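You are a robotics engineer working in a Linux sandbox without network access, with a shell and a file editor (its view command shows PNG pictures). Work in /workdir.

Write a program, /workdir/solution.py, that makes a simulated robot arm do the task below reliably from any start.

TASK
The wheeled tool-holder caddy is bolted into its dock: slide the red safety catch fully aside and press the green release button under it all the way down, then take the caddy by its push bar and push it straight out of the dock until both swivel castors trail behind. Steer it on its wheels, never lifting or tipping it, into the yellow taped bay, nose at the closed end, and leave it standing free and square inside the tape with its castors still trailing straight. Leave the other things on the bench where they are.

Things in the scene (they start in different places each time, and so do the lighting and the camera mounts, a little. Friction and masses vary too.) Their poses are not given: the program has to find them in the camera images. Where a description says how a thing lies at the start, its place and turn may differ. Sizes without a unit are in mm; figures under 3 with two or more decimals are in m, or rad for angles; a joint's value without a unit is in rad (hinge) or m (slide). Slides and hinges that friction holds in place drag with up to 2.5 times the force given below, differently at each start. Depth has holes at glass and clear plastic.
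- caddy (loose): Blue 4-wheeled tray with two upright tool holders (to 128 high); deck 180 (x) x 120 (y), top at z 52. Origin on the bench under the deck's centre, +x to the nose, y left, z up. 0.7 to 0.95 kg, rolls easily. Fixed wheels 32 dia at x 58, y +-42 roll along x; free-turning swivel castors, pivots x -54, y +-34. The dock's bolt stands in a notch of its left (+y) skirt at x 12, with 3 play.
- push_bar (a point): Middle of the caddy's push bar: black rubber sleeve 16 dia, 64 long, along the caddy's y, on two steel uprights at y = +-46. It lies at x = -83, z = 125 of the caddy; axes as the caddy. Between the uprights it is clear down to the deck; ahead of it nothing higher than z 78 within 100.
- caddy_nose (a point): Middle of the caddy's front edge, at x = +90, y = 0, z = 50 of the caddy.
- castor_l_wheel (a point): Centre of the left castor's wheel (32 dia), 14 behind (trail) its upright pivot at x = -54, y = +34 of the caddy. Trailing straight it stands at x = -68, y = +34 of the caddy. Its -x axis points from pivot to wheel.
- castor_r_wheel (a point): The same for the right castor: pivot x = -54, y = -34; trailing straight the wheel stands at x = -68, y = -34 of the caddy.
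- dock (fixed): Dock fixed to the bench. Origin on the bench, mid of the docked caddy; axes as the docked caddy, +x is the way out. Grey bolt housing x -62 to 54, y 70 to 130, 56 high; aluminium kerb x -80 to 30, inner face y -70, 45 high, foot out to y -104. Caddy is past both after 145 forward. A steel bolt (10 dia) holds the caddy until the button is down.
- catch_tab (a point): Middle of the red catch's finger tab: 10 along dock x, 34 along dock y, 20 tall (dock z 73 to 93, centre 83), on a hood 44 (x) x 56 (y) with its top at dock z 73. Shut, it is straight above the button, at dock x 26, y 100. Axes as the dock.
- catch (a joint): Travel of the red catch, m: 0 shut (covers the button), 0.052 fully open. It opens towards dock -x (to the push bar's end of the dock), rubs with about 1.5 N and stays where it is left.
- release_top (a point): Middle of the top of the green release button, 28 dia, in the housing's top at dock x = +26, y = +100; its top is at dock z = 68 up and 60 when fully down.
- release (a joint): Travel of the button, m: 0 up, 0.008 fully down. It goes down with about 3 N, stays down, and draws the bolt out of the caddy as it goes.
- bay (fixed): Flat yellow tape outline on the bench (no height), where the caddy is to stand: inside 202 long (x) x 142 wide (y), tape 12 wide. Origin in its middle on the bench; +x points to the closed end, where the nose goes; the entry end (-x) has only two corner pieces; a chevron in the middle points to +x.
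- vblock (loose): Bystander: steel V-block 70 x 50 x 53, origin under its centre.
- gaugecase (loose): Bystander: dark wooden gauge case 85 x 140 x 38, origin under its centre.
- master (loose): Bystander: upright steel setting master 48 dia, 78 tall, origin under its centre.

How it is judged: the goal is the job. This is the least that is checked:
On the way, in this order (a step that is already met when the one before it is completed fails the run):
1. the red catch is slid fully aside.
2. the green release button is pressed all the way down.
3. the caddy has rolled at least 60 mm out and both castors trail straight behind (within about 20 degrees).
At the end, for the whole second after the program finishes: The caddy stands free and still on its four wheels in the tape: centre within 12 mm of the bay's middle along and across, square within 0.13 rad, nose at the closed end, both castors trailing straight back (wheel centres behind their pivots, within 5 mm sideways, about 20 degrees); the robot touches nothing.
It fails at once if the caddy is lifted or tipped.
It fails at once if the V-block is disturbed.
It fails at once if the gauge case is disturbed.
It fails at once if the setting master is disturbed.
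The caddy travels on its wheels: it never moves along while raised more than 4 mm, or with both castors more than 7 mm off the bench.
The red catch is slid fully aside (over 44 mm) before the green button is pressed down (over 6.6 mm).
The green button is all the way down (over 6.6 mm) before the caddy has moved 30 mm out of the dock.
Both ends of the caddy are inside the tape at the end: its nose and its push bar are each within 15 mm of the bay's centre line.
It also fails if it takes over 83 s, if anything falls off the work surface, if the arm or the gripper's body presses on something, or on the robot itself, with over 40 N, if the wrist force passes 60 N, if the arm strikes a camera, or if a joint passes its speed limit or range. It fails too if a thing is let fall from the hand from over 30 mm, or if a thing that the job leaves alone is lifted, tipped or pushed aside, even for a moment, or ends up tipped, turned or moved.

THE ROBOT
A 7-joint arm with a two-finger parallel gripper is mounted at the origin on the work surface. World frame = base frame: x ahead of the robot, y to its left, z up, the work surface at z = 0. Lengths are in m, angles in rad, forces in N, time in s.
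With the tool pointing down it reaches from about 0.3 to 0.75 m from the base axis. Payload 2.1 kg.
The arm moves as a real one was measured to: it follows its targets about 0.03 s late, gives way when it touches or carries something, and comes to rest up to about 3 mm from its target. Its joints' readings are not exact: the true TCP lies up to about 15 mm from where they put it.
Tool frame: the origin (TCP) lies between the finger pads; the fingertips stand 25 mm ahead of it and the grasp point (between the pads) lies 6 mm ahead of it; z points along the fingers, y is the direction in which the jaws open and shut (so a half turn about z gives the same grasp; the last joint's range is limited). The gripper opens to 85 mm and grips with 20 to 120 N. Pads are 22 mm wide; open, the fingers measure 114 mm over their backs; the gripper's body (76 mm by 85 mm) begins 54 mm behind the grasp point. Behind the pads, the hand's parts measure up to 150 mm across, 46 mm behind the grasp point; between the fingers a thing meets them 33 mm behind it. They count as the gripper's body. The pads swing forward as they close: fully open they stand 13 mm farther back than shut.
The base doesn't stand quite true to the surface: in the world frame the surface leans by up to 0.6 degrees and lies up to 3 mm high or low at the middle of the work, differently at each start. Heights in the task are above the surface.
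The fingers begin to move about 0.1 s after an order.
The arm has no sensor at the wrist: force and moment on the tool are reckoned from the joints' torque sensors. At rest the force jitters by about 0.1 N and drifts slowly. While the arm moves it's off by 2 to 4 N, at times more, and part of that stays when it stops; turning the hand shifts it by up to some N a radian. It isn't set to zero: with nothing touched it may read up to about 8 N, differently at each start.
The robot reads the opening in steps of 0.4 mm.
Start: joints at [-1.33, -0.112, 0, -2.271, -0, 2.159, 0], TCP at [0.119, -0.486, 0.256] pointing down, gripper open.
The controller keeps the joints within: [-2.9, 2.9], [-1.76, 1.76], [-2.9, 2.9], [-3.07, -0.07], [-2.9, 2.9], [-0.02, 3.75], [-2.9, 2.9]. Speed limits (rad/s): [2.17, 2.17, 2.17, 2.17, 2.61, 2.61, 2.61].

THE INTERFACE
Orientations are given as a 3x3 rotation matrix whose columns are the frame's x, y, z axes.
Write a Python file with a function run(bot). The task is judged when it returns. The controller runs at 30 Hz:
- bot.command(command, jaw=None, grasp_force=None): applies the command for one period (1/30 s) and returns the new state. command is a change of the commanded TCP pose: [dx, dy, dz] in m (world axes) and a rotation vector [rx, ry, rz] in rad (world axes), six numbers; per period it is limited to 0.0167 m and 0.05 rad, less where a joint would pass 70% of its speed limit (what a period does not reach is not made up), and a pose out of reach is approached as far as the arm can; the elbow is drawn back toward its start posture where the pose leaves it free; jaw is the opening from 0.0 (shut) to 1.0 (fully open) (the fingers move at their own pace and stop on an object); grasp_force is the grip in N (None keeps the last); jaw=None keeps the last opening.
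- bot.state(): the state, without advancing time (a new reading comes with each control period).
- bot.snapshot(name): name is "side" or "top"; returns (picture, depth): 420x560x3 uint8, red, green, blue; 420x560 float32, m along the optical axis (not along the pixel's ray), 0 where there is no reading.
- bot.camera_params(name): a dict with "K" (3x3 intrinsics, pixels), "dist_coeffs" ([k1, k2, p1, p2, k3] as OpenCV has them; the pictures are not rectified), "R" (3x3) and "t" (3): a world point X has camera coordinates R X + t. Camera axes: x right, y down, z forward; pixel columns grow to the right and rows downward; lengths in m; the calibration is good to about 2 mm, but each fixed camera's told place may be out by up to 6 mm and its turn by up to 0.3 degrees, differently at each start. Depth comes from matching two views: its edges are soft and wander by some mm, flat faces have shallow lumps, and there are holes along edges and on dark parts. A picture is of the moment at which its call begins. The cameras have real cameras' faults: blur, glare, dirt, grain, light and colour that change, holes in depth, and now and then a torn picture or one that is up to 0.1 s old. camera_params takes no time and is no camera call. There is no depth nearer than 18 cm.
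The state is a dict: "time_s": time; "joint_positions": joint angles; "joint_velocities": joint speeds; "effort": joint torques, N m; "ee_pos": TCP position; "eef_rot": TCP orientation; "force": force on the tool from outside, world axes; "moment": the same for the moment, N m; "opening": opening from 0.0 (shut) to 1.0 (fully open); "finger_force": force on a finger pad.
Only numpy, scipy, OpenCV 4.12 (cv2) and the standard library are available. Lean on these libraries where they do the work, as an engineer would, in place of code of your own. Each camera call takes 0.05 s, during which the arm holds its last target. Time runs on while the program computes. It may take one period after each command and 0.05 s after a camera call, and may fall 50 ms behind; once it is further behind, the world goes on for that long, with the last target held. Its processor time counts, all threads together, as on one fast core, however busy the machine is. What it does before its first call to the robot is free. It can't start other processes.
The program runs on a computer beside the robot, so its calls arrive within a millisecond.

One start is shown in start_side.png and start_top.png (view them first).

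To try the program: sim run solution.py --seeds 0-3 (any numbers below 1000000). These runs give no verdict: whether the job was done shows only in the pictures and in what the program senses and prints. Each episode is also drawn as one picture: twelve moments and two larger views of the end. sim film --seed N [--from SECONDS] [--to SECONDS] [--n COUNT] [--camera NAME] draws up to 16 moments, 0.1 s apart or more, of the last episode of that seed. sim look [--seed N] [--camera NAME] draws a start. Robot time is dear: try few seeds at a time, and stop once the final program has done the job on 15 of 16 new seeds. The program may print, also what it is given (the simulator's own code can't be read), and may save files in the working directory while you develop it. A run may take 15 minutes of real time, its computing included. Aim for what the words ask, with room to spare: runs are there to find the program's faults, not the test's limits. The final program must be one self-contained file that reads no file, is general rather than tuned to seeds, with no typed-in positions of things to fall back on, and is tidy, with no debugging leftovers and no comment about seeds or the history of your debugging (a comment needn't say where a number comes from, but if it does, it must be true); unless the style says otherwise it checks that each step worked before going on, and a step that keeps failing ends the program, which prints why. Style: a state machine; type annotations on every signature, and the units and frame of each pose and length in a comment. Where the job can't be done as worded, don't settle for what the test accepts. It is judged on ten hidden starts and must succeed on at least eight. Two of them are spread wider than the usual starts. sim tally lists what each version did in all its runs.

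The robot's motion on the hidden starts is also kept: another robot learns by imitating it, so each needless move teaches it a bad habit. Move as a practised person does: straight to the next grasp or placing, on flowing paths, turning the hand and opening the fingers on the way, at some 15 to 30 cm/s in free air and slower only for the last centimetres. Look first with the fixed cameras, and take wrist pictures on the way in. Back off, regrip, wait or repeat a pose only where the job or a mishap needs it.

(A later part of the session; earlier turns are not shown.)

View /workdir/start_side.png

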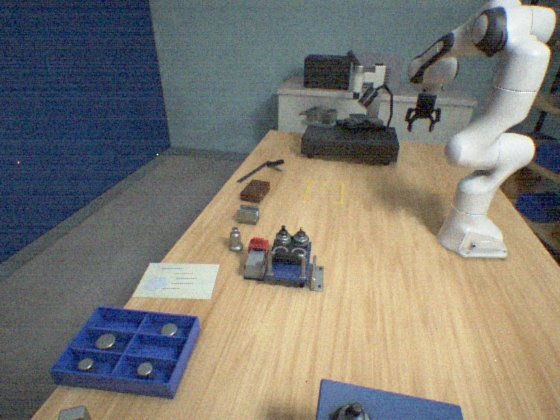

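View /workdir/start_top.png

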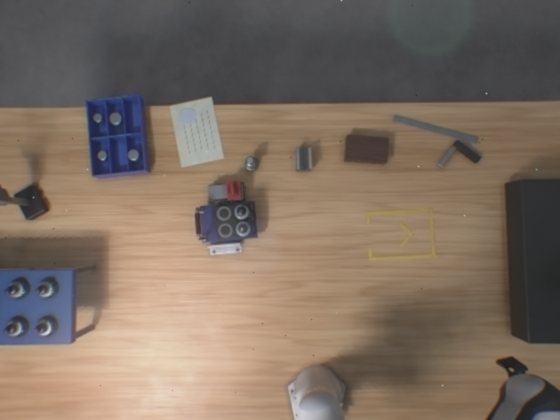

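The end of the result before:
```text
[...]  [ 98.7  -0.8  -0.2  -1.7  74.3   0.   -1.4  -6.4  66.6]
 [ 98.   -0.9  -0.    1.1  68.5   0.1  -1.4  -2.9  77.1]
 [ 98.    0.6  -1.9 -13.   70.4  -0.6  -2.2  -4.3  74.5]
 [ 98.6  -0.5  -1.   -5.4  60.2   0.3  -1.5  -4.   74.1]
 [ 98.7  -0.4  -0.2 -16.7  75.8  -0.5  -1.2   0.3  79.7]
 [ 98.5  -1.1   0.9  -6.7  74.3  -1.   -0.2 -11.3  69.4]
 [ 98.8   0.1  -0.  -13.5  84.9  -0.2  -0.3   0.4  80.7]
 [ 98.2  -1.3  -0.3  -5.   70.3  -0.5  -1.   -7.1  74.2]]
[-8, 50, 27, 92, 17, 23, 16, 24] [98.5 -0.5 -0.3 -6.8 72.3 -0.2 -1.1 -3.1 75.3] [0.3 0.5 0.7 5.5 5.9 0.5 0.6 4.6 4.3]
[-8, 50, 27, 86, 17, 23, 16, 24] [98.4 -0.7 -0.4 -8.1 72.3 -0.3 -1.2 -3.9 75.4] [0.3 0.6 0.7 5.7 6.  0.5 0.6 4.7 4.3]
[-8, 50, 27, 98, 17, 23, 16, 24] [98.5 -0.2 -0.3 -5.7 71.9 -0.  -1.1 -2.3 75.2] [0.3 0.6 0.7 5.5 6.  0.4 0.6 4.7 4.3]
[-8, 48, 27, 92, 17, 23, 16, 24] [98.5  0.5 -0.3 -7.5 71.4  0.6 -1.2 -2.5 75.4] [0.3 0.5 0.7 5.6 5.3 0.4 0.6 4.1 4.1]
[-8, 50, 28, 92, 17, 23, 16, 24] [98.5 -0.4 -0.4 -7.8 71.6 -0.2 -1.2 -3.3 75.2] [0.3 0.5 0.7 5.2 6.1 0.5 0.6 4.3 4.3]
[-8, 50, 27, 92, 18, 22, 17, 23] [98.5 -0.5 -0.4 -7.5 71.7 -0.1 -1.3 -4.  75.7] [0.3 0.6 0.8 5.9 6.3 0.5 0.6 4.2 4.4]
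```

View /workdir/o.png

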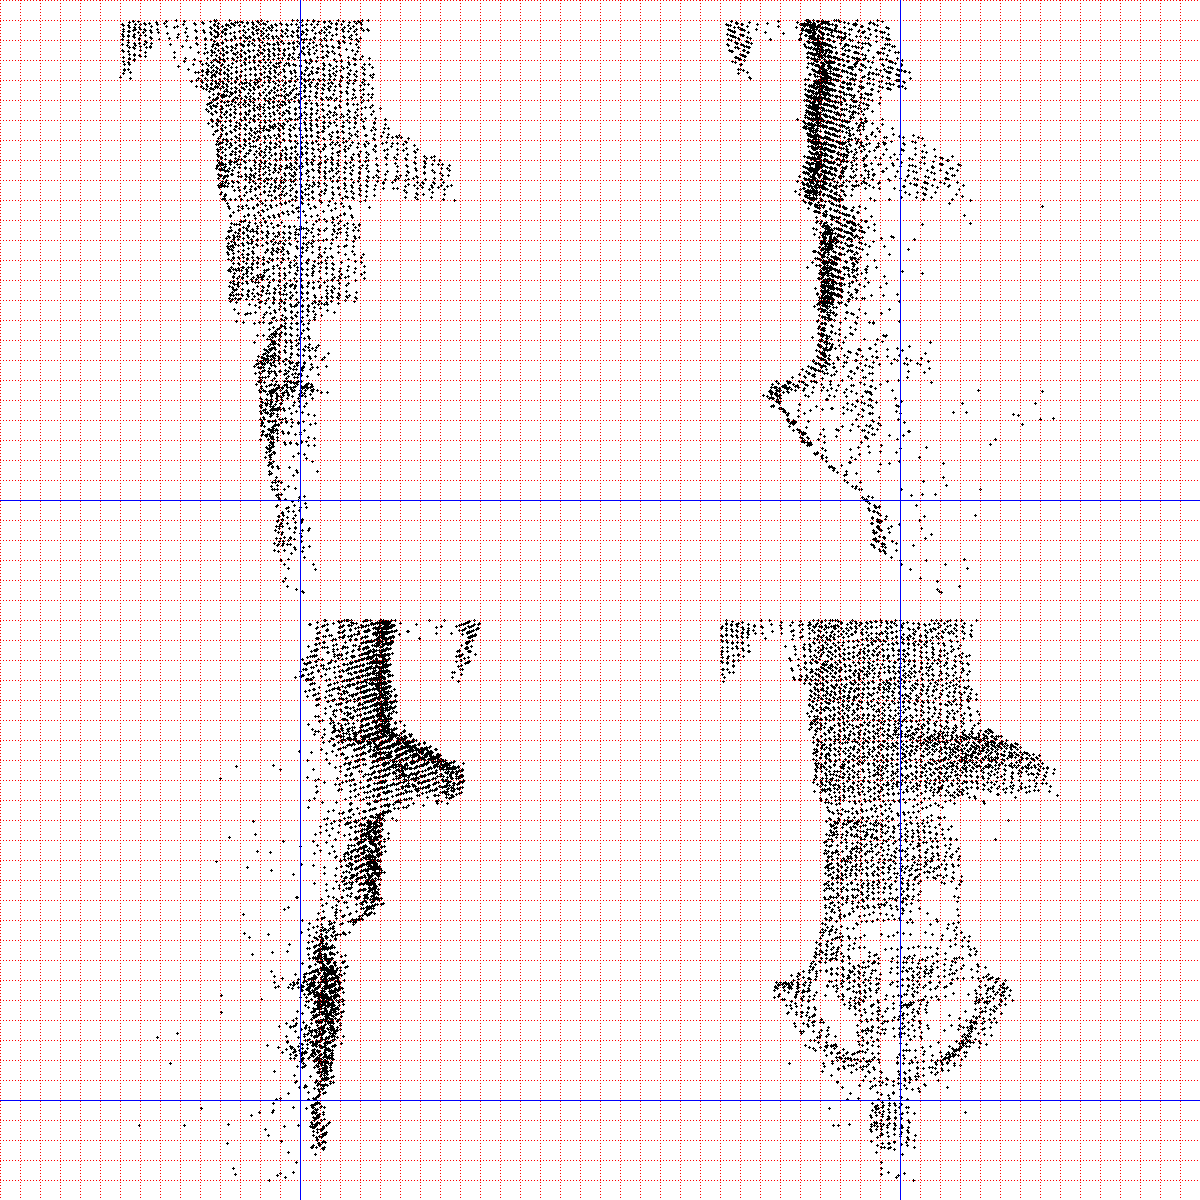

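```bash
cd /workdir; cat > solution.py <<'E'
"""Release the tool-holder caddy from its dock and wheel it into the taped bay.

Lengths are in m, angles in rad, forces in N, times in s, unless a comment says mm.

Frames
  world  the robot's base frame, as its joint readings tell it.
  bench  the top camera's world frame, levelled so that the bench is z = 0.
  dock, caddy, bay, tool  as in the task description.
A Pose is a planar frame (x, y in m, heading in rad) in the bench frame.
"""
from __future__ import annotations

from collections import Counter
from enum import Enum, auto
from typing import Any, Callable, NamedTuple, Sequence

import cv2
import numpy as np
from scipy.integrate import cumulative_trapezoid
from scipy.interpolate import BSpline
from scipy.ndimage import map_coordinates, uniform_filter1d
from scipy.optimize import least_squares
from scipy.spatial import cKDTree
from scipy.spatial.transform import Rotation

Array = np.ndarray
Pose = np.ndarray

cv2.setNumThreads(1)

PERIOD = 1 / 30                       # s
MM = 1e-3                             # m
UP = np.array([0.0, 0.0, 1.0])
MAX_TRIES = 3                         # failures of one state before giving up
TIME_LIMIT = 72.0                     # s, no state is begun after this

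# Tool frame, m along z.
TIP = 0.025                           # shut fingertips
GRASP = 0.006                         # grasp point
WRIST = -0.26                         # where the last two joint axes pass each other
FINGER_BACK = 0.008                   # m, tool y: from the axis to the back of a shut fingertip

# Dock frame, m.
BUTTON = np.array([0.026, 0.100, 0.060])   # top of the button when fully down
TAB_FACE = 0.031                      # x of the shut catch tab's front face
TAB_PUSH_Z = 0.080                    # fingertip height for pushing the tab
CATCH_TRAVEL = 0.052
DOCK_EXIT = 0.150                     # straight run that clears housing and kerb

# Caddy frame, m.
BAR = np.array([-0.083, 0.0, 0.125])
AXLE_X = 0.058                        # the fixed wheels' axle
RACK_Z = 0.078

BAY_RUN_IN = 0.035                    # m, last straight run, which lines the castors up
CLEARANCE = 0.030                     # m, wanted between the caddy and other things
MAX_LEAN = 0.45                       # rad, the hand leans back so the top camera sees the caddy
WRIST_REACH = 0.77                    # m, world: farthest the wrist goes from the base axis
JAW_FOR_BAR = 0.62                    # opening, 0 to 1
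GRIP = 60.0                           # N
PRELOAD = 5.0                         # N, pressed on the bar to keep the wheels down
FREE_SPEED = 0.28                     # m/s
PUSH_SPEED = 0.16                     # m/s, of the bar
TOUCH_SPEED = 0.025                   # m/s
TURN_RATE = 0.65                      # rad/s
ACCEL = 0.6                           # m/s^2


class Retry(Exception):
    """A step's check failed; the state machine goes on from `resume`."""

    def __init__(self, reason: str, resume: State) -> None:
        super().__init__(reason)
        self.resume = resume


class Abort(Exception):
    """A fault that trying again would not mend."""


# ---------------------------------------------------------------- geometry

def turn(heading: float) -> Array:
    """Rotation matrix about z by `heading` (rad)."""
    c, s = np.cos(heading), np.sin(heading)
    return np.array([[c, -s, 0.0], [s, c, 0.0], [0.0, 0.0, 1.0]])


def place(pose: Pose, points: Array | Sequence[Any]) -> Array:
    """Points (m) in the frame `pose` -> bench frame."""
    return np.asarray(points) @ turn(pose[2]).T + [pose[0], pose[1], 0.0]


def local(pose: Pose, points: Array | Sequence[Any]) -> Array:
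    """Points (m) in the bench frame -> the frame `pose`."""
    return (np.asarray(points) - [pose[0], pose[1], 0.0]) @ turn(pose[2])


def wrap(angle: float) -> float:
    """The same angle (rad) within +-pi."""
    return (angle + np.pi) % (2 * np.pi) - np.pi


def relative(frame: Pose, pose: Pose) -> Array:
    """`pose` seen from `frame`: along (m), across (m), turn (rad)."""
    return np.append(local(frame, [pose[0], pose[1], 0.0])[:2], wrap(pose[2] - frame[2]))


def ahead(pose: Array, distance: float | Array) -> Array:
    """Pose(s) moved `distance` (m) along their own heading."""
    heading = pose[..., 2]
    along = np.stack([np.cos(heading), np.sin(heading), np.zeros_like(heading)], -1)
    return pose + np.asarray(distance)[..., None] * along


def hand_rotation(heading: float, lean: float = 0.0) -> Array:
    """Tool orientation (bench frame): jaws along `heading`, wrist leaning back by `lean` (rad)."""
    c, s = np.cos(lean), np.sin(lean)
    return turn(heading) @ np.array([[0.0, c, s], [1.0, 0.0, 0.0], [0.0, s, -c]])


def ease(u: Array) -> Array:
    """Smooth step from 0 to 1 as u goes from 0 to 1."""
    u = np.clip(u, 0.0, 1.0)
    return u * u * (3 - 2 * u)


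def arc_length(points: Array) -> Array:
    """Running length (m) along a polyline."""
    return np.append(0.0, np.cumsum(np.linalg.norm(np.diff(points, axis=0), axis=1)))


def resample(at: Array, arc: Array, values: Array) -> Array:
    """Rows of `values`, given at the lengths `arc` (m), interpolated to the lengths `at`."""
    return np.column_stack([np.interp(at, arc, column) for column in values.T])


def pace(arc: Array, limit: Array) -> Array:
    """Length (m) reached at each period, from rest to rest, under the speed `limit` (m/s)."""
    square, gain = np.square(limit), 2 * ACCEL * arc
    square[[0, -1]] = 0.0
    square = np.minimum.accumulate(square - gain) + gain
    square = np.minimum.accumulate((square + gain)[::-1])[::-1] - gain
    speed = np.sqrt(np.maximum(square, 1e-8))
    time = np.append(0.0, np.cumsum(2 * np.diff(arc) / (speed[1:] + speed[:-1])))
    ticks = np.arange(-1, time[-1] / PERIOD + 3) * PERIOD
    return uniform_filter1d(np.interp(ticks, time, arc), 5, mode="nearest")


# ---------------------------------------------------------------- shape models

class Prism(NamedTuple):
    """Upright solid in its owner's frame."""
    outline: Array                    # m, corners anticlockwise
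    bottom: float                     # m
    top: float                        # m


def box(x0: float, x1: float, y0: float, y1: float, z0: float, z1: float) -> Prism:
    """Box from its extents in mm."""
    return Prism(np.array([[x0, y0], [x1, y0], [x1, y1], [x0, y1]]) * MM, z0 * MM, z1 * MM)


def cylinder(x: float, y: float, radius: float, z0: float, z1: float) -> Prism:
    """Upright cylinder from its sizes in mm."""
    angle = np.linspace(0, 2 * np.pi, 24, endpoint=False)
    outline = np.column_stack([x + radius * np.cos(angle), y + radius * np.sin(angle)])
    return Prism(outline * MM, z0 * MM, z1 * MM)


# Caddy frame: deck, rack, push bar, tool holders.
CADDY = [box(-90, 90, -60, 60, 30, 52), box(-40, 82, -55, 55, 52, 78),
         box(-90, -76, -48, 48, 118, 131)]
CADDY += [cylinder(49, y, *size) for y in (-27, 27)
          for size in ((23, 78, 92), (15, 92, 110), (7, 110, 128))]
# Dock frame: kerb, housing, the shut catch's hood and tab.
DOCK = [box(-80, 30, -77, -70, 0, 45), box(-62, 54, 70, 130, 0, 56),
        box(4, 48, 72, 128, 56, 73), box(21, 31, 83, 117, 73, 93)]
# Bay frame: two sides, the closed end, two corner pieces.
TAPE = [box(-113, 113, 71, 83, 0, 0), box(-113, 113, -83, -71, 0, 0), box(101, 113, -83, 83, 0, 0),
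        box(-113, -101, 45, 83, 0, 0), box(-113, -101, -83, -45, 0, 0)]
# Tool frame: the gripper's round body, and (y, z) in mm round the edge of one shut finger.
HAND_BODY = cylinder(0, 0, 37.5, -145, -100)
FINGER_PROFILE = np.array([[37, -95], [37, -70], [50, -58], [63, -56], [63, -48],
                           [17, -3], [10, 10], [9, 25]])
FINGER_HALF_WIDTH = 0.013             # m, tool x


def skin(prism: Prism, lid: bool = True) -> Array:
    """Samples of a prism's walls and top: rows of position (m) and outward normal."""
    step, rows = 0.003, []
    for a, b in zip(prism.outline, np.roll(prism.outline, -1, axis=0)):
        length = np.linalg.norm(b - a)
        along, z = np.meshgrid(np.arange(0, length, step) / length,
                               np.arange(prism.bottom, prism.top + MM, step))
        normal = np.array([b[1] - a[1], a[0] - b[0], 0.0]) / length
        rows.append(np.column_stack([a + along.reshape(-1, 1) * (b - a), z.ravel(),
                                     np.tile(normal, (z.size, 1))]))
    if lid:
        low, high = prism.outline.min(0), prism.outline.max(0)
        grid = np.mgrid[low[0]:high[0]:step, low[1]:high[1]:step].reshape(2, -1).T
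        grid = grid[[cv2.pointPolygonTest(prism.outline.astype(np.float32), p, False) >= 0
                     for p in grid]]
        rows.append(np.column_stack([grid, np.tile([prism.top, *UP], (len(grid), 1))]))
    return np.vstack(rows)


def hand_skin() -> Array:
    """Surface samples (tool frame) of the gripper with its fingers shut."""
    outline = np.vstack([FINGER_PROFILE, FINGER_PROFILE[::-1] * [-1, 1]]) * MM
    fingers = skin(Prism(outline, -FINGER_HALF_WIDTH, FINGER_HALF_WIDTH))[:, [2, 0, 1, 5, 3, 4]]
    fingers = fingers[fingers[:, 2] > -0.094]
    return np.vstack([skin(HAND_BODY, lid=False), fingers, fingers * [-1, 1, 1, -1, 1, 1]])


HAND_SKIN = hand_skin()
DOCKED_SKIN = np.vstack([skin(prism) for prism in DOCK + CADDY])
FOOTPRINT = skin(box(-92, 92, -61, 61, 0, 0), lid=False)[::5, :2]   # m, caddy frame


# ---------------------------------------------------------------- vision

class Camera:
    """A fixed camera. After `level`, its points are in the bench frame."""

    def __init__(self, bot: Any, name: str) -> None:
        self.bot, self.name = bot, name
        params = bot.camera_params(name)
        self.K, self.dist, self.R, self.t = (
            np.array(params[key], float) for key in ("K", "dist_coeffs", "R", "t"))
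        pixels = np.dstack(np.meshgrid(np.arange(560.0), np.arange(420.0))).astype(np.float32)
        rays = cv2.undistortPoints(pixels.reshape(-1, 1, 2), self.K, self.dist)
        self.rays = np.dstack([rays.reshape(420, 560, 2), np.ones((420, 560), np.float32)])

    @property
    def centre(self) -> Array:
        """The camera's position (m)."""
        return -self.R.T @ self.t

    def shoot(self, count: int = 1) -> tuple[Array, Array]:
        """Picture and depth (m, NaN in holes): one shot, or the median of three."""
        pictures, depths = zip(*(self.bot.snapshot(self.name) for _ in range(count)))
        depths = [np.where(depth > 0, depth, np.float32(np.nan)) for depth in depths]
        if count == 1:
            return pictures[0], depths[0]
        picture, depth = (np.fmax(np.fmin(a, b), np.fmin(np.fmax(a, b), c))
                          for a, b, c in (pictures, depths))
        return picture, depth

    def cloud(self, depth: Array) -> Array:
        """The point (m) that each pixel sees."""
        return cv2.transform(self.rays * depth[..., None], np.column_stack([self.R.T, self.centre]))

    def project(self, points: Array) -> Array:
        """Pixel coordinates of points (m); this lens model is radial only."""
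        seen = points @ self.R.T + self.t
        ray = seen[..., :2] / seen[..., 2:]
        r2 = np.square(ray[..., :1]) + np.square(ray[..., 1:])
        k1, k2, _, _, k3 = self.dist
        return ray * (1 + r2 * (k1 + r2 * (k2 + r2 * k3))) * np.diag(self.K)[:2] + self.K[:2, 2]

    def level(self, depth: Array) -> tuple[Array, Array]:
        """Make the bench z = 0. Returns the rotation and shift (m) from new frame to old."""
        points = self.cloud(depth)[::3, ::3].reshape(-1, 3).astype(float)
        points = points[np.all(np.abs(points - [0.5, 0.0, 0.0]) < [0.25, 0.55, 0.025], axis=1)]
        if len(points) < 300:
            raise Retry(f"the {self.name} camera does not see the bench", State.SURVEY)
        design, keep = np.column_stack([points[:, :2], np.ones(len(points))]), slice(None)
        for _ in range(3):
            plane = np.linalg.lstsq(design[keep], points[keep, 2], rcond=None)[0]
            keep = np.abs(points[:, 2] - design @ plane) < 0.006
        rotation = Rotation.from_rotvec([plane[1], -plane[0], 0.0]).as_matrix()
        shift = plane[2] * UP
        self.R, self.t = self.R @ rotation, self.t + self.R @ shift
        return rotation, shift


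class Plan(NamedTuple):
    """Grid of a plan view: a level plane, centred on a pose, columns along its x."""
    pose: Pose
    z: float                          # m above the bench
    cell: float                       # m
    size: int                         # cells each way

    def coordinates(self) -> tuple[Array, Array]:
        """x and y (m, frame `pose`) of every cell."""
        axis = (np.arange(self.size) - (self.size - 1) / 2) * self.cell
        return np.meshgrid(axis, axis)

    def sample(self, camera: Camera, image: Array) -> Array:
        """A camera image rectified onto the grid, NaN outside the picture."""
        x, y = self.coordinates()
        pixels = camera.project(place(self.pose, np.dstack([x, y, np.full_like(x, self.z)])))
        return cv2.remap(image, pixels.astype(np.float32), None, cv2.INTER_LINEAR,
                         borderValue=np.nan)

    def draw(self, camera: Camera, model: list[Prism]) -> Array:
        """What `sample` would give for a model at `pose`: heights (m), or 1 on flat parts."""
        eye, fine = local(self.pose, camera.centre), 3
        image = np.zeros((self.size * fine,) * 2, np.float32)
        for outline, bottom, top in sorted(model, key=lambda prism: prism.top):
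            low, high = (eye[:2] + (outline - eye[:2]) * (eye[2] - self.z) / (eye[2] - z)
                         for z in (bottom, top))
            for corners, value in ((np.vstack([low, high]), (bottom + top) / 2), (high, top or 1.0)):
                cells = (corners / self.cell + self.size / 2) * fine - 0.5
                hull = cv2.convexHull(np.round(cells * 16).astype(np.int32))
                cv2.fillConvexPoly(image, hull, value, shift=4)
        image = cv2.resize(image, (self.size,) * 2, interpolation=cv2.INTER_AREA)
        return cv2.GaussianBlur(image, (0, 0), 0.0035 / self.cell)


def height_image(camera: Camera, depth: Array) -> Array:
    """Height (m, bench frame) per pixel; small holes filled, NaN on and beside the arm."""
    height = np.ascontiguousarray(camera.cloud(depth)[..., 2])
    valid = np.isfinite(height)
    weight = cv2.blur(valid.astype(np.float32), (5, 5))
    filled = cv2.blur(np.where(valid, height, 0), (5, 5)) / np.where(weight > 0.4, weight, np.nan)
    height = np.where(valid, height, filled).astype(np.float32)
    height[cv2.dilate((height > 0.15).astype(np.uint8), np.ones((7, 7))) > 0] = np.nan
    return height


def tape_image(picture: Array, height: Array) -> Array:
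    """How much yellower than the wood around it each pixel of the bare bench is."""
    red, green, blue = cv2.split(cv2.log(picture.astype(np.float32) + 8))
    yellow = green - (red + blue) / 2
    bare = cv2.erode((np.abs(height) < 0.015).astype(np.float32), np.ones((3, 3)))
    around = cv2.blur(yellow * bare, (41, 41)) / (cv2.blur(bare, (41, 41)) + 1e-3)
    return (yellow - around) * bare


def search(camera: Camera, image: Array, model: list[Prism], z: float) -> Pose:
    """Coarse pose of a model anywhere in the arm's reach, matched on the plane at `z` (m)."""
    area = Plan(np.array([0.5, 0.0, 0.0]), z, 0.007, 200)
    margin = 45                       # cells left out at the near and far sides
    view = np.nan_to_num(area.sample(camera, image))[:, margin:-margin].clip(-0.02, 0.15)
    stamp = Plan(np.append(camera.centre[:2], 0.0), z, area.cell, 44).draw(camera, model)
    middle, (x, y) = (len(stamp) - 1) / 2, area.coordinates()
    best, pose = -1.0, area.pose
    for degrees in range(-180, 180, 6):
        spin = cv2.getRotationMatrix2D((middle, middle), -degrees, 1.0)
        match = cv2.matchTemplate(view, cv2.warpAffine(stamp, spin, stamp.shape),
                                  cv2.TM_CCOEFF_NORMED)
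        _, score, _, (column, row) = cv2.minMaxLoc(match)
        if score > best:
            best, pose = score, area.pose + [x[0, column + margin] + middle * area.cell,
                                             y[row, 0] + middle * area.cell, np.radians(degrees)]
    return pose


def align(camera: Camera, image: Array, model: list[Prism], pose: Pose, z: float,
          window: tuple[float, float, float]) -> tuple[Pose, float]:
    """Refine a model's pose by robust image alignment on the plane at `z` (m).

    `window` is the part used: least x, greatest x and greatest |y| (m, model frame).
    Returns the pose and the correlation, which is 0 if most of the window is hidden.
    """
    plan = Plan(pose, z, 0.003, 100)
    x, y = plan.coordinates()
    inside = (x > window[0]) & (x < window[1]) & (np.abs(y) < window[2])
    expected = plan.draw(camera, model)
    dy, dx = np.gradient(expected, plan.cell)
    basis = np.dstack([expected, np.ones_like(x), -dx, -dy, dx * y - dy * x])[inside]
    weight, score = np.ones(len(basis)), 0.0
    for _ in range(8):
        seen = plan._replace(pose=pose).sample(camera, image)[inside]
        valid = np.isfinite(seen)
        if valid.mean() < 0.45:
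            return pose, 0.0
        design = basis[valid] * weight[valid, None]
        fit = np.linalg.lstsq(design.T @ basis[valid], design.T @ seen[valid], rcond=None)[0]
        if fit[0] <= 0:
            return pose, 0.0
        residual = seen[valid] - basis[valid] @ fit
        weight[valid] = 1 / (1 + np.square(residual / (2.5 * residual.std())))
        pose = pose + turn(pose[2]) @ (fit[2:] / fit[0])
        score = float(np.corrcoef(basis[valid, 0], seen[valid])[0, 1])
    return pose, score


def register(camera: Camera, depth: Array, samples: Array, origin: Array,
             rotation: Array, floor: float) -> Array | None:
    """Shift (m) from where a surface is expected to where the camera sees it, by ICP.

    `origin` (m) and `rotation` put the samples in the bench frame; points lower than
    `floor` (m) are left out. None if the surface is not there.
    """
    spots, normals = samples[:, :3] @ rotation.T + origin, samples[:, 3:] @ rotation.T
    facing = np.sum((camera.centre - spots) * normals, axis=1) > 0
    spots, normals = spots[facing], normals[facing]
    points = camera.cloud(depth).reshape(-1, 3)
    points = points[points[:, 2] > floor]
    points = points[np.all((points > spots.min(0) - 0.03) & (points < spots.max(0) + 0.03), axis=1)]
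    points = points[::1 + len(points) // 2500]
    tree, shift = cKDTree(spots), np.zeros(3)
    for gate in np.geomspace(0.025, 0.006, 10):
        distance, nearest = tree.query(points - shift, distance_upper_bound=gate)
        near = np.isfinite(distance)
        if near.sum() < 150:
            return None
        normal = normals[nearest[near]]
        gap = np.sum((points[near] - shift - spots[nearest[near]]) * normal, axis=1)
        weight = 1 - np.square(distance[near] / gate)
        shift += np.linalg.lstsq(normal * weight[:, None], gap * weight, rcond=None)[0]
    return shift if np.linalg.norm(shift) < 0.04 else None


def catch_position(camera: Camera, picture: Array, depth: Array, dock: Pose) -> float:
    """x (m, dock frame) of the rear end of the red catch; NaN if it is not seen."""
    red, green, blue = cv2.split(picture.astype(np.float32))
    points = local(dock, camera.cloud(depth)[red > 1.2 * green + 0.25 * blue])
    points = points[np.all(np.abs(points - [0.0, 0.1, 0.078]) < [0.08, 0.035, 0.02], axis=1)]
    return float(np.percentile(points[:, 0], 20)) if len(points) > 30 else np.nan


class Obstacles:
    """Distances to whatever stands on the bench, the dock and the docked caddy apart."""

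    CELL = 0.004                      # m
    CORNER = np.array([0.0, -0.9])    # m, bench frame
    SHAPE = (250, 450)                # cells along x and y

    def __init__(self, camera: Camera, depth: Array, height: Array, dock: Pose) -> None:
        raised = cv2.medianBlur((height > 0.014).astype(np.uint8), 3) > 0
        points = camera.cloud(depth)[raised & np.isfinite(depth)]
        docked = np.all(np.abs(local(dock, points)[:, :2] - [0.0, 0.02]) < [0.125, 0.13], axis=1)
        cells = np.round((points[~docked, :2] - self.CORNER) / self.CELL).astype(int)
        cells = cells[np.all((cells >= 0) & (cells < self.SHAPE), axis=1)]
        free = np.ones(self.SHAPE, np.uint8)
        free[tuple(cells.T)] = 0
        taken = cv2.morphologyEx(1 - free, cv2.MORPH_CLOSE, np.ones((3, 3)))
        outside, inside = (cv2.distanceTransform(mask, cv2.DIST_L2, cv2.DIST_MASK_PRECISE)
                           for mask in (1 - taken, taken))
        self.distance = (outside - inside).astype(float) * self.CELL

    def gaps(self, axles: Array) -> Array:
        """Free space (m) round the caddy at each of these poses of its axle."""
        rim = (FOOTPRINT[:, 0] - AXLE_X + 1j * FOOTPRINT[:, 1]) * np.exp(1j * axles[:, 2:])
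        cells = [(axles[:, :1] + rim.real - self.CORNER[0]) / self.CELL,
                 (axles[:, 1:2] + rim.imag - self.CORNER[1]) / self.CELL]
        return map_coordinates(self.distance, cells, order=1, mode="nearest").min(axis=1)


# ---------------------------------------------------------------- route

def plan_route(dock: Pose, bay: Pose, obstacles: Obstacles) -> Array:
    """Poses of the middle of the fixed axle, from dock to bay, along which the wheels roll.

    Straight out, a bend of least curvature that keeps clear of things, then straight in.
    """
    start, goal = ahead(dock, AXLE_X + DOCK_EXIT), ahead(bay, AXLE_X - BAY_RUN_IN)
    knots = np.linspace(0, 1, 10)

    def bend(unknowns: Array, count: int = 46) -> Array:
        """Poses along a bend given by its length (m) and inner curvatures (1/m)."""
        u = np.linspace(0, 1, count)
        curvature = np.interp(u, knots, np.pad(unknowns[1:], 1))
        heading = start[2] + cumulative_trapezoid(curvature, u * unknowns[0], initial=0)
        xy = cumulative_trapezoid([np.cos(heading), np.sin(heading)], u * unknowns[0], initial=0)
        return np.column_stack([start[:2] + xy.T, heading])

    def costs(unknowns: Array) -> Array:
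        """Residuals: miss of the goal, curvature, its change, and lack of clearance."""
        poses = bend(unknowns)
        return np.concatenate([relative(goal, poses[-1]) * [8000, 8000, 1500], unknowns[1:],
                               0.7 * np.diff(np.pad(unknowns[1:], 1)),
                               600 * np.maximum(CLEARANCE - obstacles.gaps(poses[::2]), 0)])

    guess = np.append(np.linalg.norm(goal[:2] - start[:2]), np.zeros(len(knots) - 2))
    best = least_squares(costs, guess, x_scale=[0.02] + [1.0] * (len(knots) - 2),
                         ftol=1e-4, max_nfev=40).x
    curve = bend(best, 181)
    if np.linalg.norm(curve[-1, :2] - goal[:2]) > 0.004 or obstacles.gaps(curve).min() < 0.006:
        raise Retry("there is no clear route from the dock to the bay", State.SURVEY)
    return np.vstack([ahead(start, np.linspace(-DOCK_EXIT, 0, 76)[:-1]), curve,
                      ahead(curve[-1], np.linspace(0, BAY_RUN_IN, 19)[1:])])


def pace_route(route: Array) -> Array:
    """Axle poses along a route, one for each period."""
    arc = arc_length(route[:, :2])
    curvature = np.abs(np.gradient(route[:, 2], arc))
    limit = np.minimum(PUSH_SPEED / np.hypot(1, curvature * (AXLE_X - BAR[0])),
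                       TURN_RATE / (curvature + 1e-6))
    limit = np.minimum(limit, 0.04 + 2.5 * np.minimum(arc, arc[-1] - arc))
    return resample(pace(arc, limit), arc, route)


def steer(axles: Array, change: Array) -> Array:
    """Axle poses bent smoothly, still rolling, so that the last is moved by `change`.

    `change` is x, y (m, bench frame) and a turn (rad) that takes out a skew in the grasp.
    """
    arc = arc_length(axles[:, :2])
    span = max(arc[-1] - 0.015, 0.02)
    u = np.clip(arc / span, 0, 1)
    sideways = change[1] * np.cos(axles[:, 2]) - change[0] * np.sin(axles[:, 2])
    steered = axles + np.outer(u ** 3 * (10 - 15 * u + 6 * u * u), change)
    steered[:, 2] += sideways * 30 * np.square(u * (1 - u)) / span
    return steered


# ---------------------------------------------------------------- arm

class Arm:
    """The arm, commanded in the bench frame: world = tilt @ bench + shift (m)."""

    def __init__(self, bot: Any) -> None:
        self.bot = bot
        self.state = bot.state()
        self.target = np.array(self.state["ee_pos"])          # m, world
        self.target_rotation = np.array(self.state["eef_rot"])  # world
        self.tilt, self.shift = np.eye(3), np.zeros(3)

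    def aim(self) -> tuple[Array, Array]:
        """Commanded TCP position (m) and orientation, bench frame."""
        return (self.target - self.shift) @ self.tilt, self.tilt.T @ self.target_rotation

    def tcp(self) -> tuple[Array, Array]:
        """Measured TCP position (m) and orientation, bench frame."""
        return (self.state["ee_pos"] - self.shift) @ self.tilt, self.tilt.T @ self.state["eef_rot"]

    def force(self) -> Array:
        """Force reading (N), not zeroed."""
        return np.array(self.state["force"])

    def correct(self, error: Array) -> None:
        """Take note that the TCP really lies `error` (m, bench frame) from where `tcp` says."""
        self.shift = self.shift - self.tilt @ error

    def step(self, position: Array, rotation: Array, jaw: float | None = None) -> None:
        """Command a TCP position (m) and orientation (bench frame) for one period."""
        position, rotation = self.tilt @ position + self.shift, self.tilt @ rotation
        spin = Rotation.from_matrix(rotation @ self.target_rotation.T).as_rotvec()
        self.state = self.bot.command(np.append(position - self.target, spin), jaw, GRIP)
        self.target, self.target_rotation = position, rotation
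        if np.linalg.norm(self.state["ee_pos"] - position) > 0.04:
            raise Abort("the arm does not follow its commands")

    def hold(self, duration: float, jaw: float | None = None) -> None:
        """Stay in place for `duration` (s)."""
        for _ in range(round(duration / PERIOD)):
            self.step(*self.aim(), jaw)

    def set_jaw(self, jaw: float) -> None:
        """Open or shut the fingers and wait until they stop."""
        self.hold(0.2, jaw)
        for _ in range(40):
            before = self.state["opening"]
            self.hold(PERIOD)
            if abs(self.state["opening"] - before) < 0.003:
                break

    def glide(self, via: Array, rotation: Array, jaw: float | None = None, jaw_after: float = 0.0,
              speed: float = FREE_SPEED, creep: float = 0.0,
              until: Callable[[Array], bool] | None = None) -> bool:
        """Move the TCP along the spline whose control points (m, bench frame) are `via`.

        The hand turns to `rotation` on the way, and the fingers go to `jaw` after `jaw_after`
        (m). The last `creep` (m) is slow. The move ends early, returning True, once `until`
        accepts the change of force (N, world) since its start.
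        """
        start, start_rotation = self.aim()
        control = np.vstack([start, via])
        degree = min(3, len(control) - 1)
        knots = np.pad(np.linspace(0, 1, len(control) - degree + 1), degree, mode="edge")
        points = BSpline(knots, control, degree)(np.linspace(0, 1, 240))
        arc = arc_length(points)
        spin = Rotation.from_matrix(rotation @ start_rotation.T).as_rotvec()
        turning = 0.9 * arc[-1]       # m within which the hand turns
        speed = min(speed, turning / (1.5 * np.linalg.norm(spin) + 1e-6))
        curvature = np.linalg.norm(np.gradient(np.gradient(points, arc, axis=0), arc, axis=0), axis=1)
        limit = np.minimum(speed, np.sqrt(1.5 * ACCEL / (curvature + 1e-6)))
        limit[arc > arc[-1] - creep] = TOUCH_SPEED
        reached, unloaded = pace(arc, limit), self.force()
        turns = Rotation.from_rotvec(np.outer(ease(reached / turning), spin)).as_matrix()
        for length, point, turned in zip(reached, resample(reached, arc, points), turns):
            self.step(point, turned @ start_rotation, jaw if length >= jaw_after else None)
            load = self.force() - unloaded
            if until is not None and until(load):
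                return True
            if np.linalg.norm(load) > 35.0:
                raise Abort("the hand ran into something")
        return False


# ---------------------------------------------------------------- state machine

class State(Enum):
    SURVEY = auto()
    REACH_CATCH = auto()
    SLIDE_CATCH = auto()
    PRESS_BUTTON = auto()
    GRASP_BAR = auto()
    DRIVE = auto()
    CHECK_PARKING = auto()
    BACK_UP = auto()
    LET_GO = auto()
    DONE = auto()


class Job:
    """One method for each state; it checks its result and returns the next state."""

    top: Camera
    side: Camera
    dock: Pose
    bay: Pose
    route: Array                      # axle poses, bench frame
    catch_shut: float                 # m, dock frame: x of the shut catch's rear end

    def __init__(self, bot: Any) -> None:
        self.bot = bot
        self.arm = Arm(bot)
        self.lean = 0.0               # rad, of the hand on the bar
        self.unloaded = np.zeros(3)   # N, world: force reading just before the grasp
        self.sink = 0.0               # m, how far below the bar's height the hand is aimed
        self.trim = np.zeros(3)       # m, m, rad, bench frame: added to the route's end
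        self.axle = np.zeros(3)       # commanded pose of the axle

    def run(self) -> None:
        """Step through the states until the job is done or a step keeps failing."""
        handlers = {
            State.SURVEY: self.survey, State.REACH_CATCH: self.reach_catch,
            State.SLIDE_CATCH: self.slide_catch, State.PRESS_BUTTON: self.press_button,
            State.GRASP_BAR: self.grasp_bar, State.DRIVE: self.drive,
            State.CHECK_PARKING: self.check_parking, State.BACK_UP: self.back_up,
            State.LET_GO: self.let_go,
        }
        state, failures = State.SURVEY, Counter()
        try:
            while state is not State.DONE:
                if self.arm.state["time_s"] > TIME_LIMIT:
                    raise Abort("out of time")
                try:
                    state = handlers[state]()
                except Retry as fault:
                    failures[state] += 1
                    if failures[state] >= MAX_TRIES:
                        raise Abort(f"{fault} ({MAX_TRIES} tries)") from fault
                    print(f"{state.name}: {fault}; trying again")
                    state = fault.resume
        except Abort as fault:
            print(f"Stopped in {state.name}: {fault}")

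    def survey(self) -> State:
        """Find the dock and the bay, tie the two cameras together and plan the route."""
        self.top, self.side = Camera(self.bot, "top"), Camera(self.bot, "side")
        picture, depth = self.top.shoot(3)
        side_picture, side_depth = self.side.shoot(3)
        self.arm.tilt, self.arm.shift = self.top.level(depth)
        self.side.level(side_depth)

        height = height_image(self.top, depth)
        dock = search(self.top, height, DOCK + CADDY, RACK_Z)
        self.dock, score = align(self.top, height, DOCK + CADDY, dock, RACK_Z, (-0.12, 0.12, 0.145))
        print("DBG dock", self.dock, score)
        if score < 0.9:
            raise Retry("the docked caddy was not found", State.SURVEY)
        tape = tape_image(picture, height)
        bay = search(self.top, tape, TAPE, 0.0)
        self.bay, score = align(self.top, tape, TAPE, bay, 0.0, (-0.135, 0.135, 0.105))
        print("DBG bay", self.bay, score)
        if score < 0.5:
            raise Retry("the taped bay was not found", State.SURVEY)

        shift = register(self.side, side_depth, DOCKED_SKIN, place(self.dock, [0.0, 0.0, 0.0]),
                         turn(self.dock[2]), floor=0.015)
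        if shift is None:
            raise Retry("the side camera does not see the dock", State.SURVEY)
        self.side.t += self.side.R @ shift
        self.catch_shut = catch_position(self.side, side_picture, side_depth, self.dock)
        print("DBG side", shift.round(4), self.catch_shut)
        self.route = plan_route(self.dock, self.bay, Obstacles(self.top, depth, height, self.dock))
        return State.REACH_CATCH

    def tips_at(self, *points: Sequence[float]) -> Array:
        """TCP positions (m, bench frame) that put the upright fingertips at dock-frame points."""
        return place(self.dock, points) + TIP * UP

    def reach_catch(self) -> State:
        """Bring the shut fingers before the catch, and see where the hand really is."""
        x, y, z = TAB_FACE + 0.05, BUTTON[1], TAB_PUSH_Z + 0.04        # m, dock frame
        here = local(self.dock, self.arm.aim()[0] - TIP * UP)
        via = [x + 0.08, y, z + 0.06] if here[2] > z + 0.03 else [here[0] + 0.01, y, z + 0.01]
        self.arm.glide(self.tips_at(via, [x, y, z]), hand_rotation(self.dock[2]), jaw=0.0)
        self.arm.hold(2 * PERIOD)
        error = register(self.side, self.side.shoot(3)[1], HAND_SKIN, *self.arm.tcp(), floor=0.1)
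        if error is None:
            raise Retry("the side camera does not see the hand", State.REACH_CATCH)
        print("DBG hand", (error @ turn(self.dock[2]) * 1e3).round(1), self.arm.state["time_s"])
        self.arm.correct(error)
        return State.SLIDE_CATCH

    def slide_catch(self) -> State:
        """Push the tab with the back of a finger until the catch meets its stop."""
        forward = turn(self.dock[2])[:, 0]
        touch, y, z = TAB_FACE + FINGER_BACK, BUTTON[1], TAB_PUSH_Z    # m, dock frame
        via = self.tips_at([touch + 0.03, y, z], [touch + 0.015, y, z], [touch, y, z],
                           [touch - CATCH_TRAVEL - 0.012, y, z])
        stopped = self.arm.glide(via, hand_rotation(self.dock[2]), speed=0.10, creep=0.018,
                                 until=lambda load: load @ forward > 11.0)
        travel = self.catch_shut - catch_position(self.side, *self.side.shoot(), self.dock)
        print("DBG catch", stopped, travel, (local(self.dock, self.arm.tcp()[0] - TIP * UP) * 1e3).round(1))
        if not stopped or travel < CATCH_TRAVEL - 0.008:
            raise Retry("the catch is not fully open", State.REACH_CATCH)
        return State.PRESS_BUTTON

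    def press_button(self) -> State:
        """Press the button with the shut fingertips until it bottoms out."""
        x, y, z = BUTTON
        via = self.tips_at([x - 0.008, y, z + 0.026], [x, y, z + 0.024], [x, y, z + 0.012],
                           [x, y, z - 0.012])
        stopped = self.arm.glide(via, hand_rotation(self.dock[2]), speed=0.12, creep=0.023,
                                 until=lambda load: load[2] > 15.0)
        excess = self.arm.tcp()[0][2] - TIP - z
        print("DBG button", stopped, round(excess * 1e3, 1))
        if not stopped or abs(excess) > 0.008:
            raise Retry("the button did not go down to its stop", State.REACH_CATCH)
        self.arm.correct(-excess * UP)
        return State.GRASP_BAR

    def hand_on_bar(self, axle: Pose) -> tuple[Array, Array]:
        """TCP position (m) and orientation (bench frame) that hold the bar at this axle pose."""
        rotation = hand_rotation(axle[2], self.lean)
        bar = place(axle, BAR - [AXLE_X, 0.0, self.sink])
        return bar - GRASP * rotation[:, 2], rotation

    def grasp_bar(self) -> State:
        """Arc over to the push bar, leaning back as far as the reach allows, and grip it."""
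        self.axle, self.sink = self.route[0], 0.0
        for self.lean in np.linspace(MAX_LEAN, 0.0, 10):
            wrists = [position + WRIST * rotation[:, 2]
                      for position, rotation in map(self.hand_on_bar, self.route[::10])]
            if np.linalg.norm(np.array(wrists)[:, :2], axis=1).max() < WRIST_REACH:
                break
        position, rotation = self.hand_on_bar(self.axle)
        here, back = self.arm.aim()[0], -rotation[:, 2]
        over = np.append(here[:2], position[2] + 0.055)
        via = np.array([over, position + 0.09 * back, position + 0.045 * back, position])
        self.arm.glide(via, rotation, jaw=JAW_FOR_BAR, jaw_after=0.04, creep=0.003)
        self.arm.hold(2 * PERIOD)
        self.unloaded = self.arm.force()
        self.arm.set_jaw(0.0)
        print("DBG grasp", self.lean, self.arm.state["opening"] * 85, (self.arm.force() - self.unloaded).round(1), self.arm.state["time_s"])
        if not 0.10 < self.arm.state["opening"] < 0.26:
            self.arm.set_jaw(JAW_FOR_BAR)
            raise Retry("the bar is not between the fingers", State.GRASP_BAR)
        return State.DRIVE

    def roll_to(self, axle: Pose) -> bool:
        """Move the caddy for one period, bearing lightly on the bar. False if it is blocked."""
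        load = self.arm.force() - self.unloaded
        self.sink += np.clip((PRELOAD - load[2]) * 0.0006, -0.012, 0.012) * PERIOD
        if abs(self.sink) > 0.018 or self.arm.state["opening"] < 0.08:
            raise Abort("the hand has lost the bar")
        self.axle = axle
        self.arm.step(*self.hand_on_bar(axle))
        return np.linalg.norm(load[:2]) < 25.0

    def held_axle(self) -> Pose:
        """Pose of the axle according to the joint readings."""
        position, rotation = self.arm.tcp()
        bar = position + GRASP * rotation[:, 2]
        heading = np.arctan2(-rotation[0, 0], rotation[1, 0])
        return ahead(np.append(bar[:2], heading), AXLE_X - BAR[0])

    def sight_axle(self, guess: Pose, shots: int) -> Pose | None:
        """Pose of the axle in the top camera, near `guess`; None if the arm hides the caddy."""
        height = height_image(self.top, self.top.shoot(shots)[1])
        caddy, score = align(self.top, height, CADDY, ahead(guess, -AXLE_X), RACK_Z,
                             (-0.03, 0.11, 0.08))
        axle = ahead(caddy, AXLE_X)
        print("DBG sight", round(score, 3), (relative(guess, axle) * 1e3).round(1), "to go", (relative(self.bay, caddy) * 1e3).round(1), self.arm.state["time_s"])
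        return axle if score > 0.9 and np.all(np.abs(relative(guess, axle)) < [0.03, 0.03, 0.2]) else None

    def drive(self) -> State:
        """Wheel the caddy along the route, correcting by the top camera on the way."""
        axles = pace_route(self.route) + self.trim
        arc = arc_length(axles[:, :2])
        looks = np.searchsorted(arc, [arc[-1] - 0.24, arc[-1] - 0.12])
        for tick in range(len(axles)):
            if not self.roll_to(axles[tick]):
                raise Abort("the caddy is blocked")
            if tick in looks:
                held = self.held_axle()
                seen = self.sight_axle(held - self.trim, 1)
                if seen is not None:
                    trim = np.append(held[:2] - seen[:2], wrap(held[2] - seen[2]))
                    axles[tick:] = steer(axles[tick:], trim - self.trim)
                    self.trim = trim
        return State.CHECK_PARKING

    def check_parking(self) -> State:
        """Before letting go, see that the caddy stands in the middle of the bay."""
        seen = self.sight_axle(self.held_axle() - self.trim, 3)
        return State.LET_GO

    def back_up(self) -> State:
        return State.DRIVE

    def let_go(self) -> State:
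        """Open the fingers and draw the hand back along them."""
        self.arm.set_jaw(JAW_FOR_BAR)
        position, rotation = self.arm.aim()
        self.arm.glide(position - 0.08 * rotation[:, 2], rotation)
        seen = self.sight_axle(ahead(self.bay, AXLE_X), 3)
        return State.DONE


def run(bot: Any) -> None:
    """Do the job."""
    Job(bot).run()
E
cat > off.py <<'E'
import pickle,time,glob,numpy as np,sys,cv2
import solution as S
np.set_printoptions(suppress=True,precision=4,linewidth=200)
class B:
    def __init__(s,d): s.d=d; s.k=0
    def state(s): return s.d['st']
    def camera_params(s,n): return s.d[n+'p']
    def snapshot(s,n): s.k+=1; return s.d[n][s.k%len(s.d[n])]
ims=[]
for i in range(10):
    d=pickle.load(open(f'data/s{i}.pkl','rb')); j=S.Job(B(d)); t=time.process_time(); j.survey(); t=time.process_time()-t
    r=j.route; a=S.arc_length(r[:,:2]); print(i,'t',round(t,2),'len',a[-1].round(3),'kmax',np.abs(np.gradient(r[:,2],a)).max().round(1),'T',len(S.pace_route(r))/30,S.relative(j.bay,S.ahead(r[-1],-S.AXLE_X)))
    im=d['top'][0][0][...,::-1].copy()
    for p in list(r[::18])+[r[-1]]:
        c=S.place(S.ahead(p,-S.AXLE_X),[[-.09,-.06,0],[.09,-.06,0],[.09,.06,0],[-.09,.06,0]])
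        cv2.polylines(im,[(j.top.project(c)*16).astype(np.int32)],True,(0,255,0),1,16,4)
    ims.append(cv2.resize(im[120:320,150:470],None,fx=1.8,fy=1.8))
ims+=[ims[0]*0]*2
cv2.imwrite('o.png',np.vstack([np.hstack(ims[k:k+3]) for k in range(0,12,3)]))
log,shots,Pp=pickle.load(open('data/ex1.pkl','rb'))
cam=S.Camera(B({'sidep':Pp['side']}),'side')
for tag,s,im in shots[1:3]:
    for I,D in im['side']:
        t=time.process_time(); print(S.register(cam,np.where(D>0,D,np.nan),S.HAND_SKIN,s['ee_pos'],s['eef_rot'],.1),time.process_time()-t)
E
OMP_NUM_THREADS=1 python3 off.py
```

View /workdir/o.png

```text
DBG dock [ 0.555   0.2507 -1.7078] 0.9840867253644375
DBG bay [ 0.5276 -0.2216 -1.8201] 0.8238938909284923
DBG side [-0.0044 -0.0054 -0.0003] 0.00883680077512707
0 t 0.12 len 0.475 kmax 3.9 T 3.8333333333333335 [ 0.     -0.      0.0001]
DBG dock [ 0.495   0.2351 -1.4279] 0.9838311749736848
DBG bay [ 0.5212 -0.2865 -1.5513] 0.8192238056023932
DBG side [ 0.0049 -0.0116 -0.    ] 0.011288767576814128
1 t 0.12 len 0.525 kmax 1.9 T 4.033333333333333 [ 0.  0. -0.]
DBG dock [ 0.4363  0.1729 -1.5448] 0.9845476290091554
DBG bay [ 0.5432 -0.2919 -1.5637] 0.857918954824892
DBG side [0.0002 0.0001 0.0004] 0.010768734275220912
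2 t 0.11 len 0.489 kmax 6.4 T 4.233333333333333 [ 0.     -0.      0.0002]
DBG dock [ 0.4133  0.3713 -1.6969] 0.9793919190871364
DBG bay [ 0.504  -0.2472 -1.7432] 0.7838135324426346
DBG side [0.0032 0.0002 0.0001] 0.00667015147310852
3 t 0.11 len 0.649 kmax 5.1 T 5.133333333333334 [ 0.     -0.      0.0001]
DBG dock [ 0.468   0.3946 -1.6999] 0.9774484972251344
DBG bay [ 0.5521 -0.2542 -1.5861] 0.8019937360710091
DBG side [ 0.0049 -0.0061  0.0004] 0.006725416957452661
4 t 0.11 len 0.673 kmax 3.8 T 5.133333333333334 [ 0.     -0.      0.0001]
DBG dock [ 0.5654  0.1908 -1.6466] 0.9824200275297035
DBG bay [ 0.4727 -0.2149 -1.7049] 0.8329126400504119
DBG side [ 0.0037 -0.005   0.0004] 0.008956218727568858
5 t 0.11 len 0.423 kmax 6.1 T 3.6666666666666665 [ 0.      0.0001 -0.0002]
DBG dock [ 0.5158  0.2326 -1.5973] 0.9865173451719724
DBG bay [ 0.5374 -0.291  -1.3891] 0.8201461895063196
DBG side [0.0035 0.0051 0.0006] 0.00836534685944242
6 t 0.11 len 0.526 kmax 0.9 T 4.033333333333333 [ 0. -0. -0.]
DBG dock [ 0.5018  0.2501 -1.6341] 0.9837265541396476
DBG bay [ 0.5492 -0.2619 -1.6759] 0.8312380112523657
DBG side [0.0056 0.0029 0.0005] 0.011203803995689118
7 t 0.11 len 0.522 kmax 4.6 T 4.2 [ 0.     -0.      0.0001]
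DBG dock [ 0.4169  0.2281 -1.4806] 0.9849014194812372
DBG bay [ 0.4806 -0.2612 -1.6905] 0.8071601126975736
DBG side [-0.0026 -0.0063  0.    ] 0.006983666454255267
8 t 0.11 len 0.495 kmax 3.5 T 3.9 [ 0.     -0.      0.0001]
DBG dock [ 0.4982  0.304  -1.4824] 0.9816468723970231
DBG bay [ 0.4785 -0.2601 -1.7908] 0.8023558273988951
DBG side [-0.0045  0.0017 -0.0006] 0.008573933409844105
9 t 0.11 len 0.569 kmax 1.6 T 4.333333333333333 [ 0.  0. -0.]
[-0.001   0.001   0.0002] 0.010763709999999982
[-0.0026  0.001  -0.0012] 0.00841731999999995
[-0.0021  0.0005 -0.0012] 0.009341830000000106
[-0.0027  0.0003  0.0001] 0.00948815000000014
```

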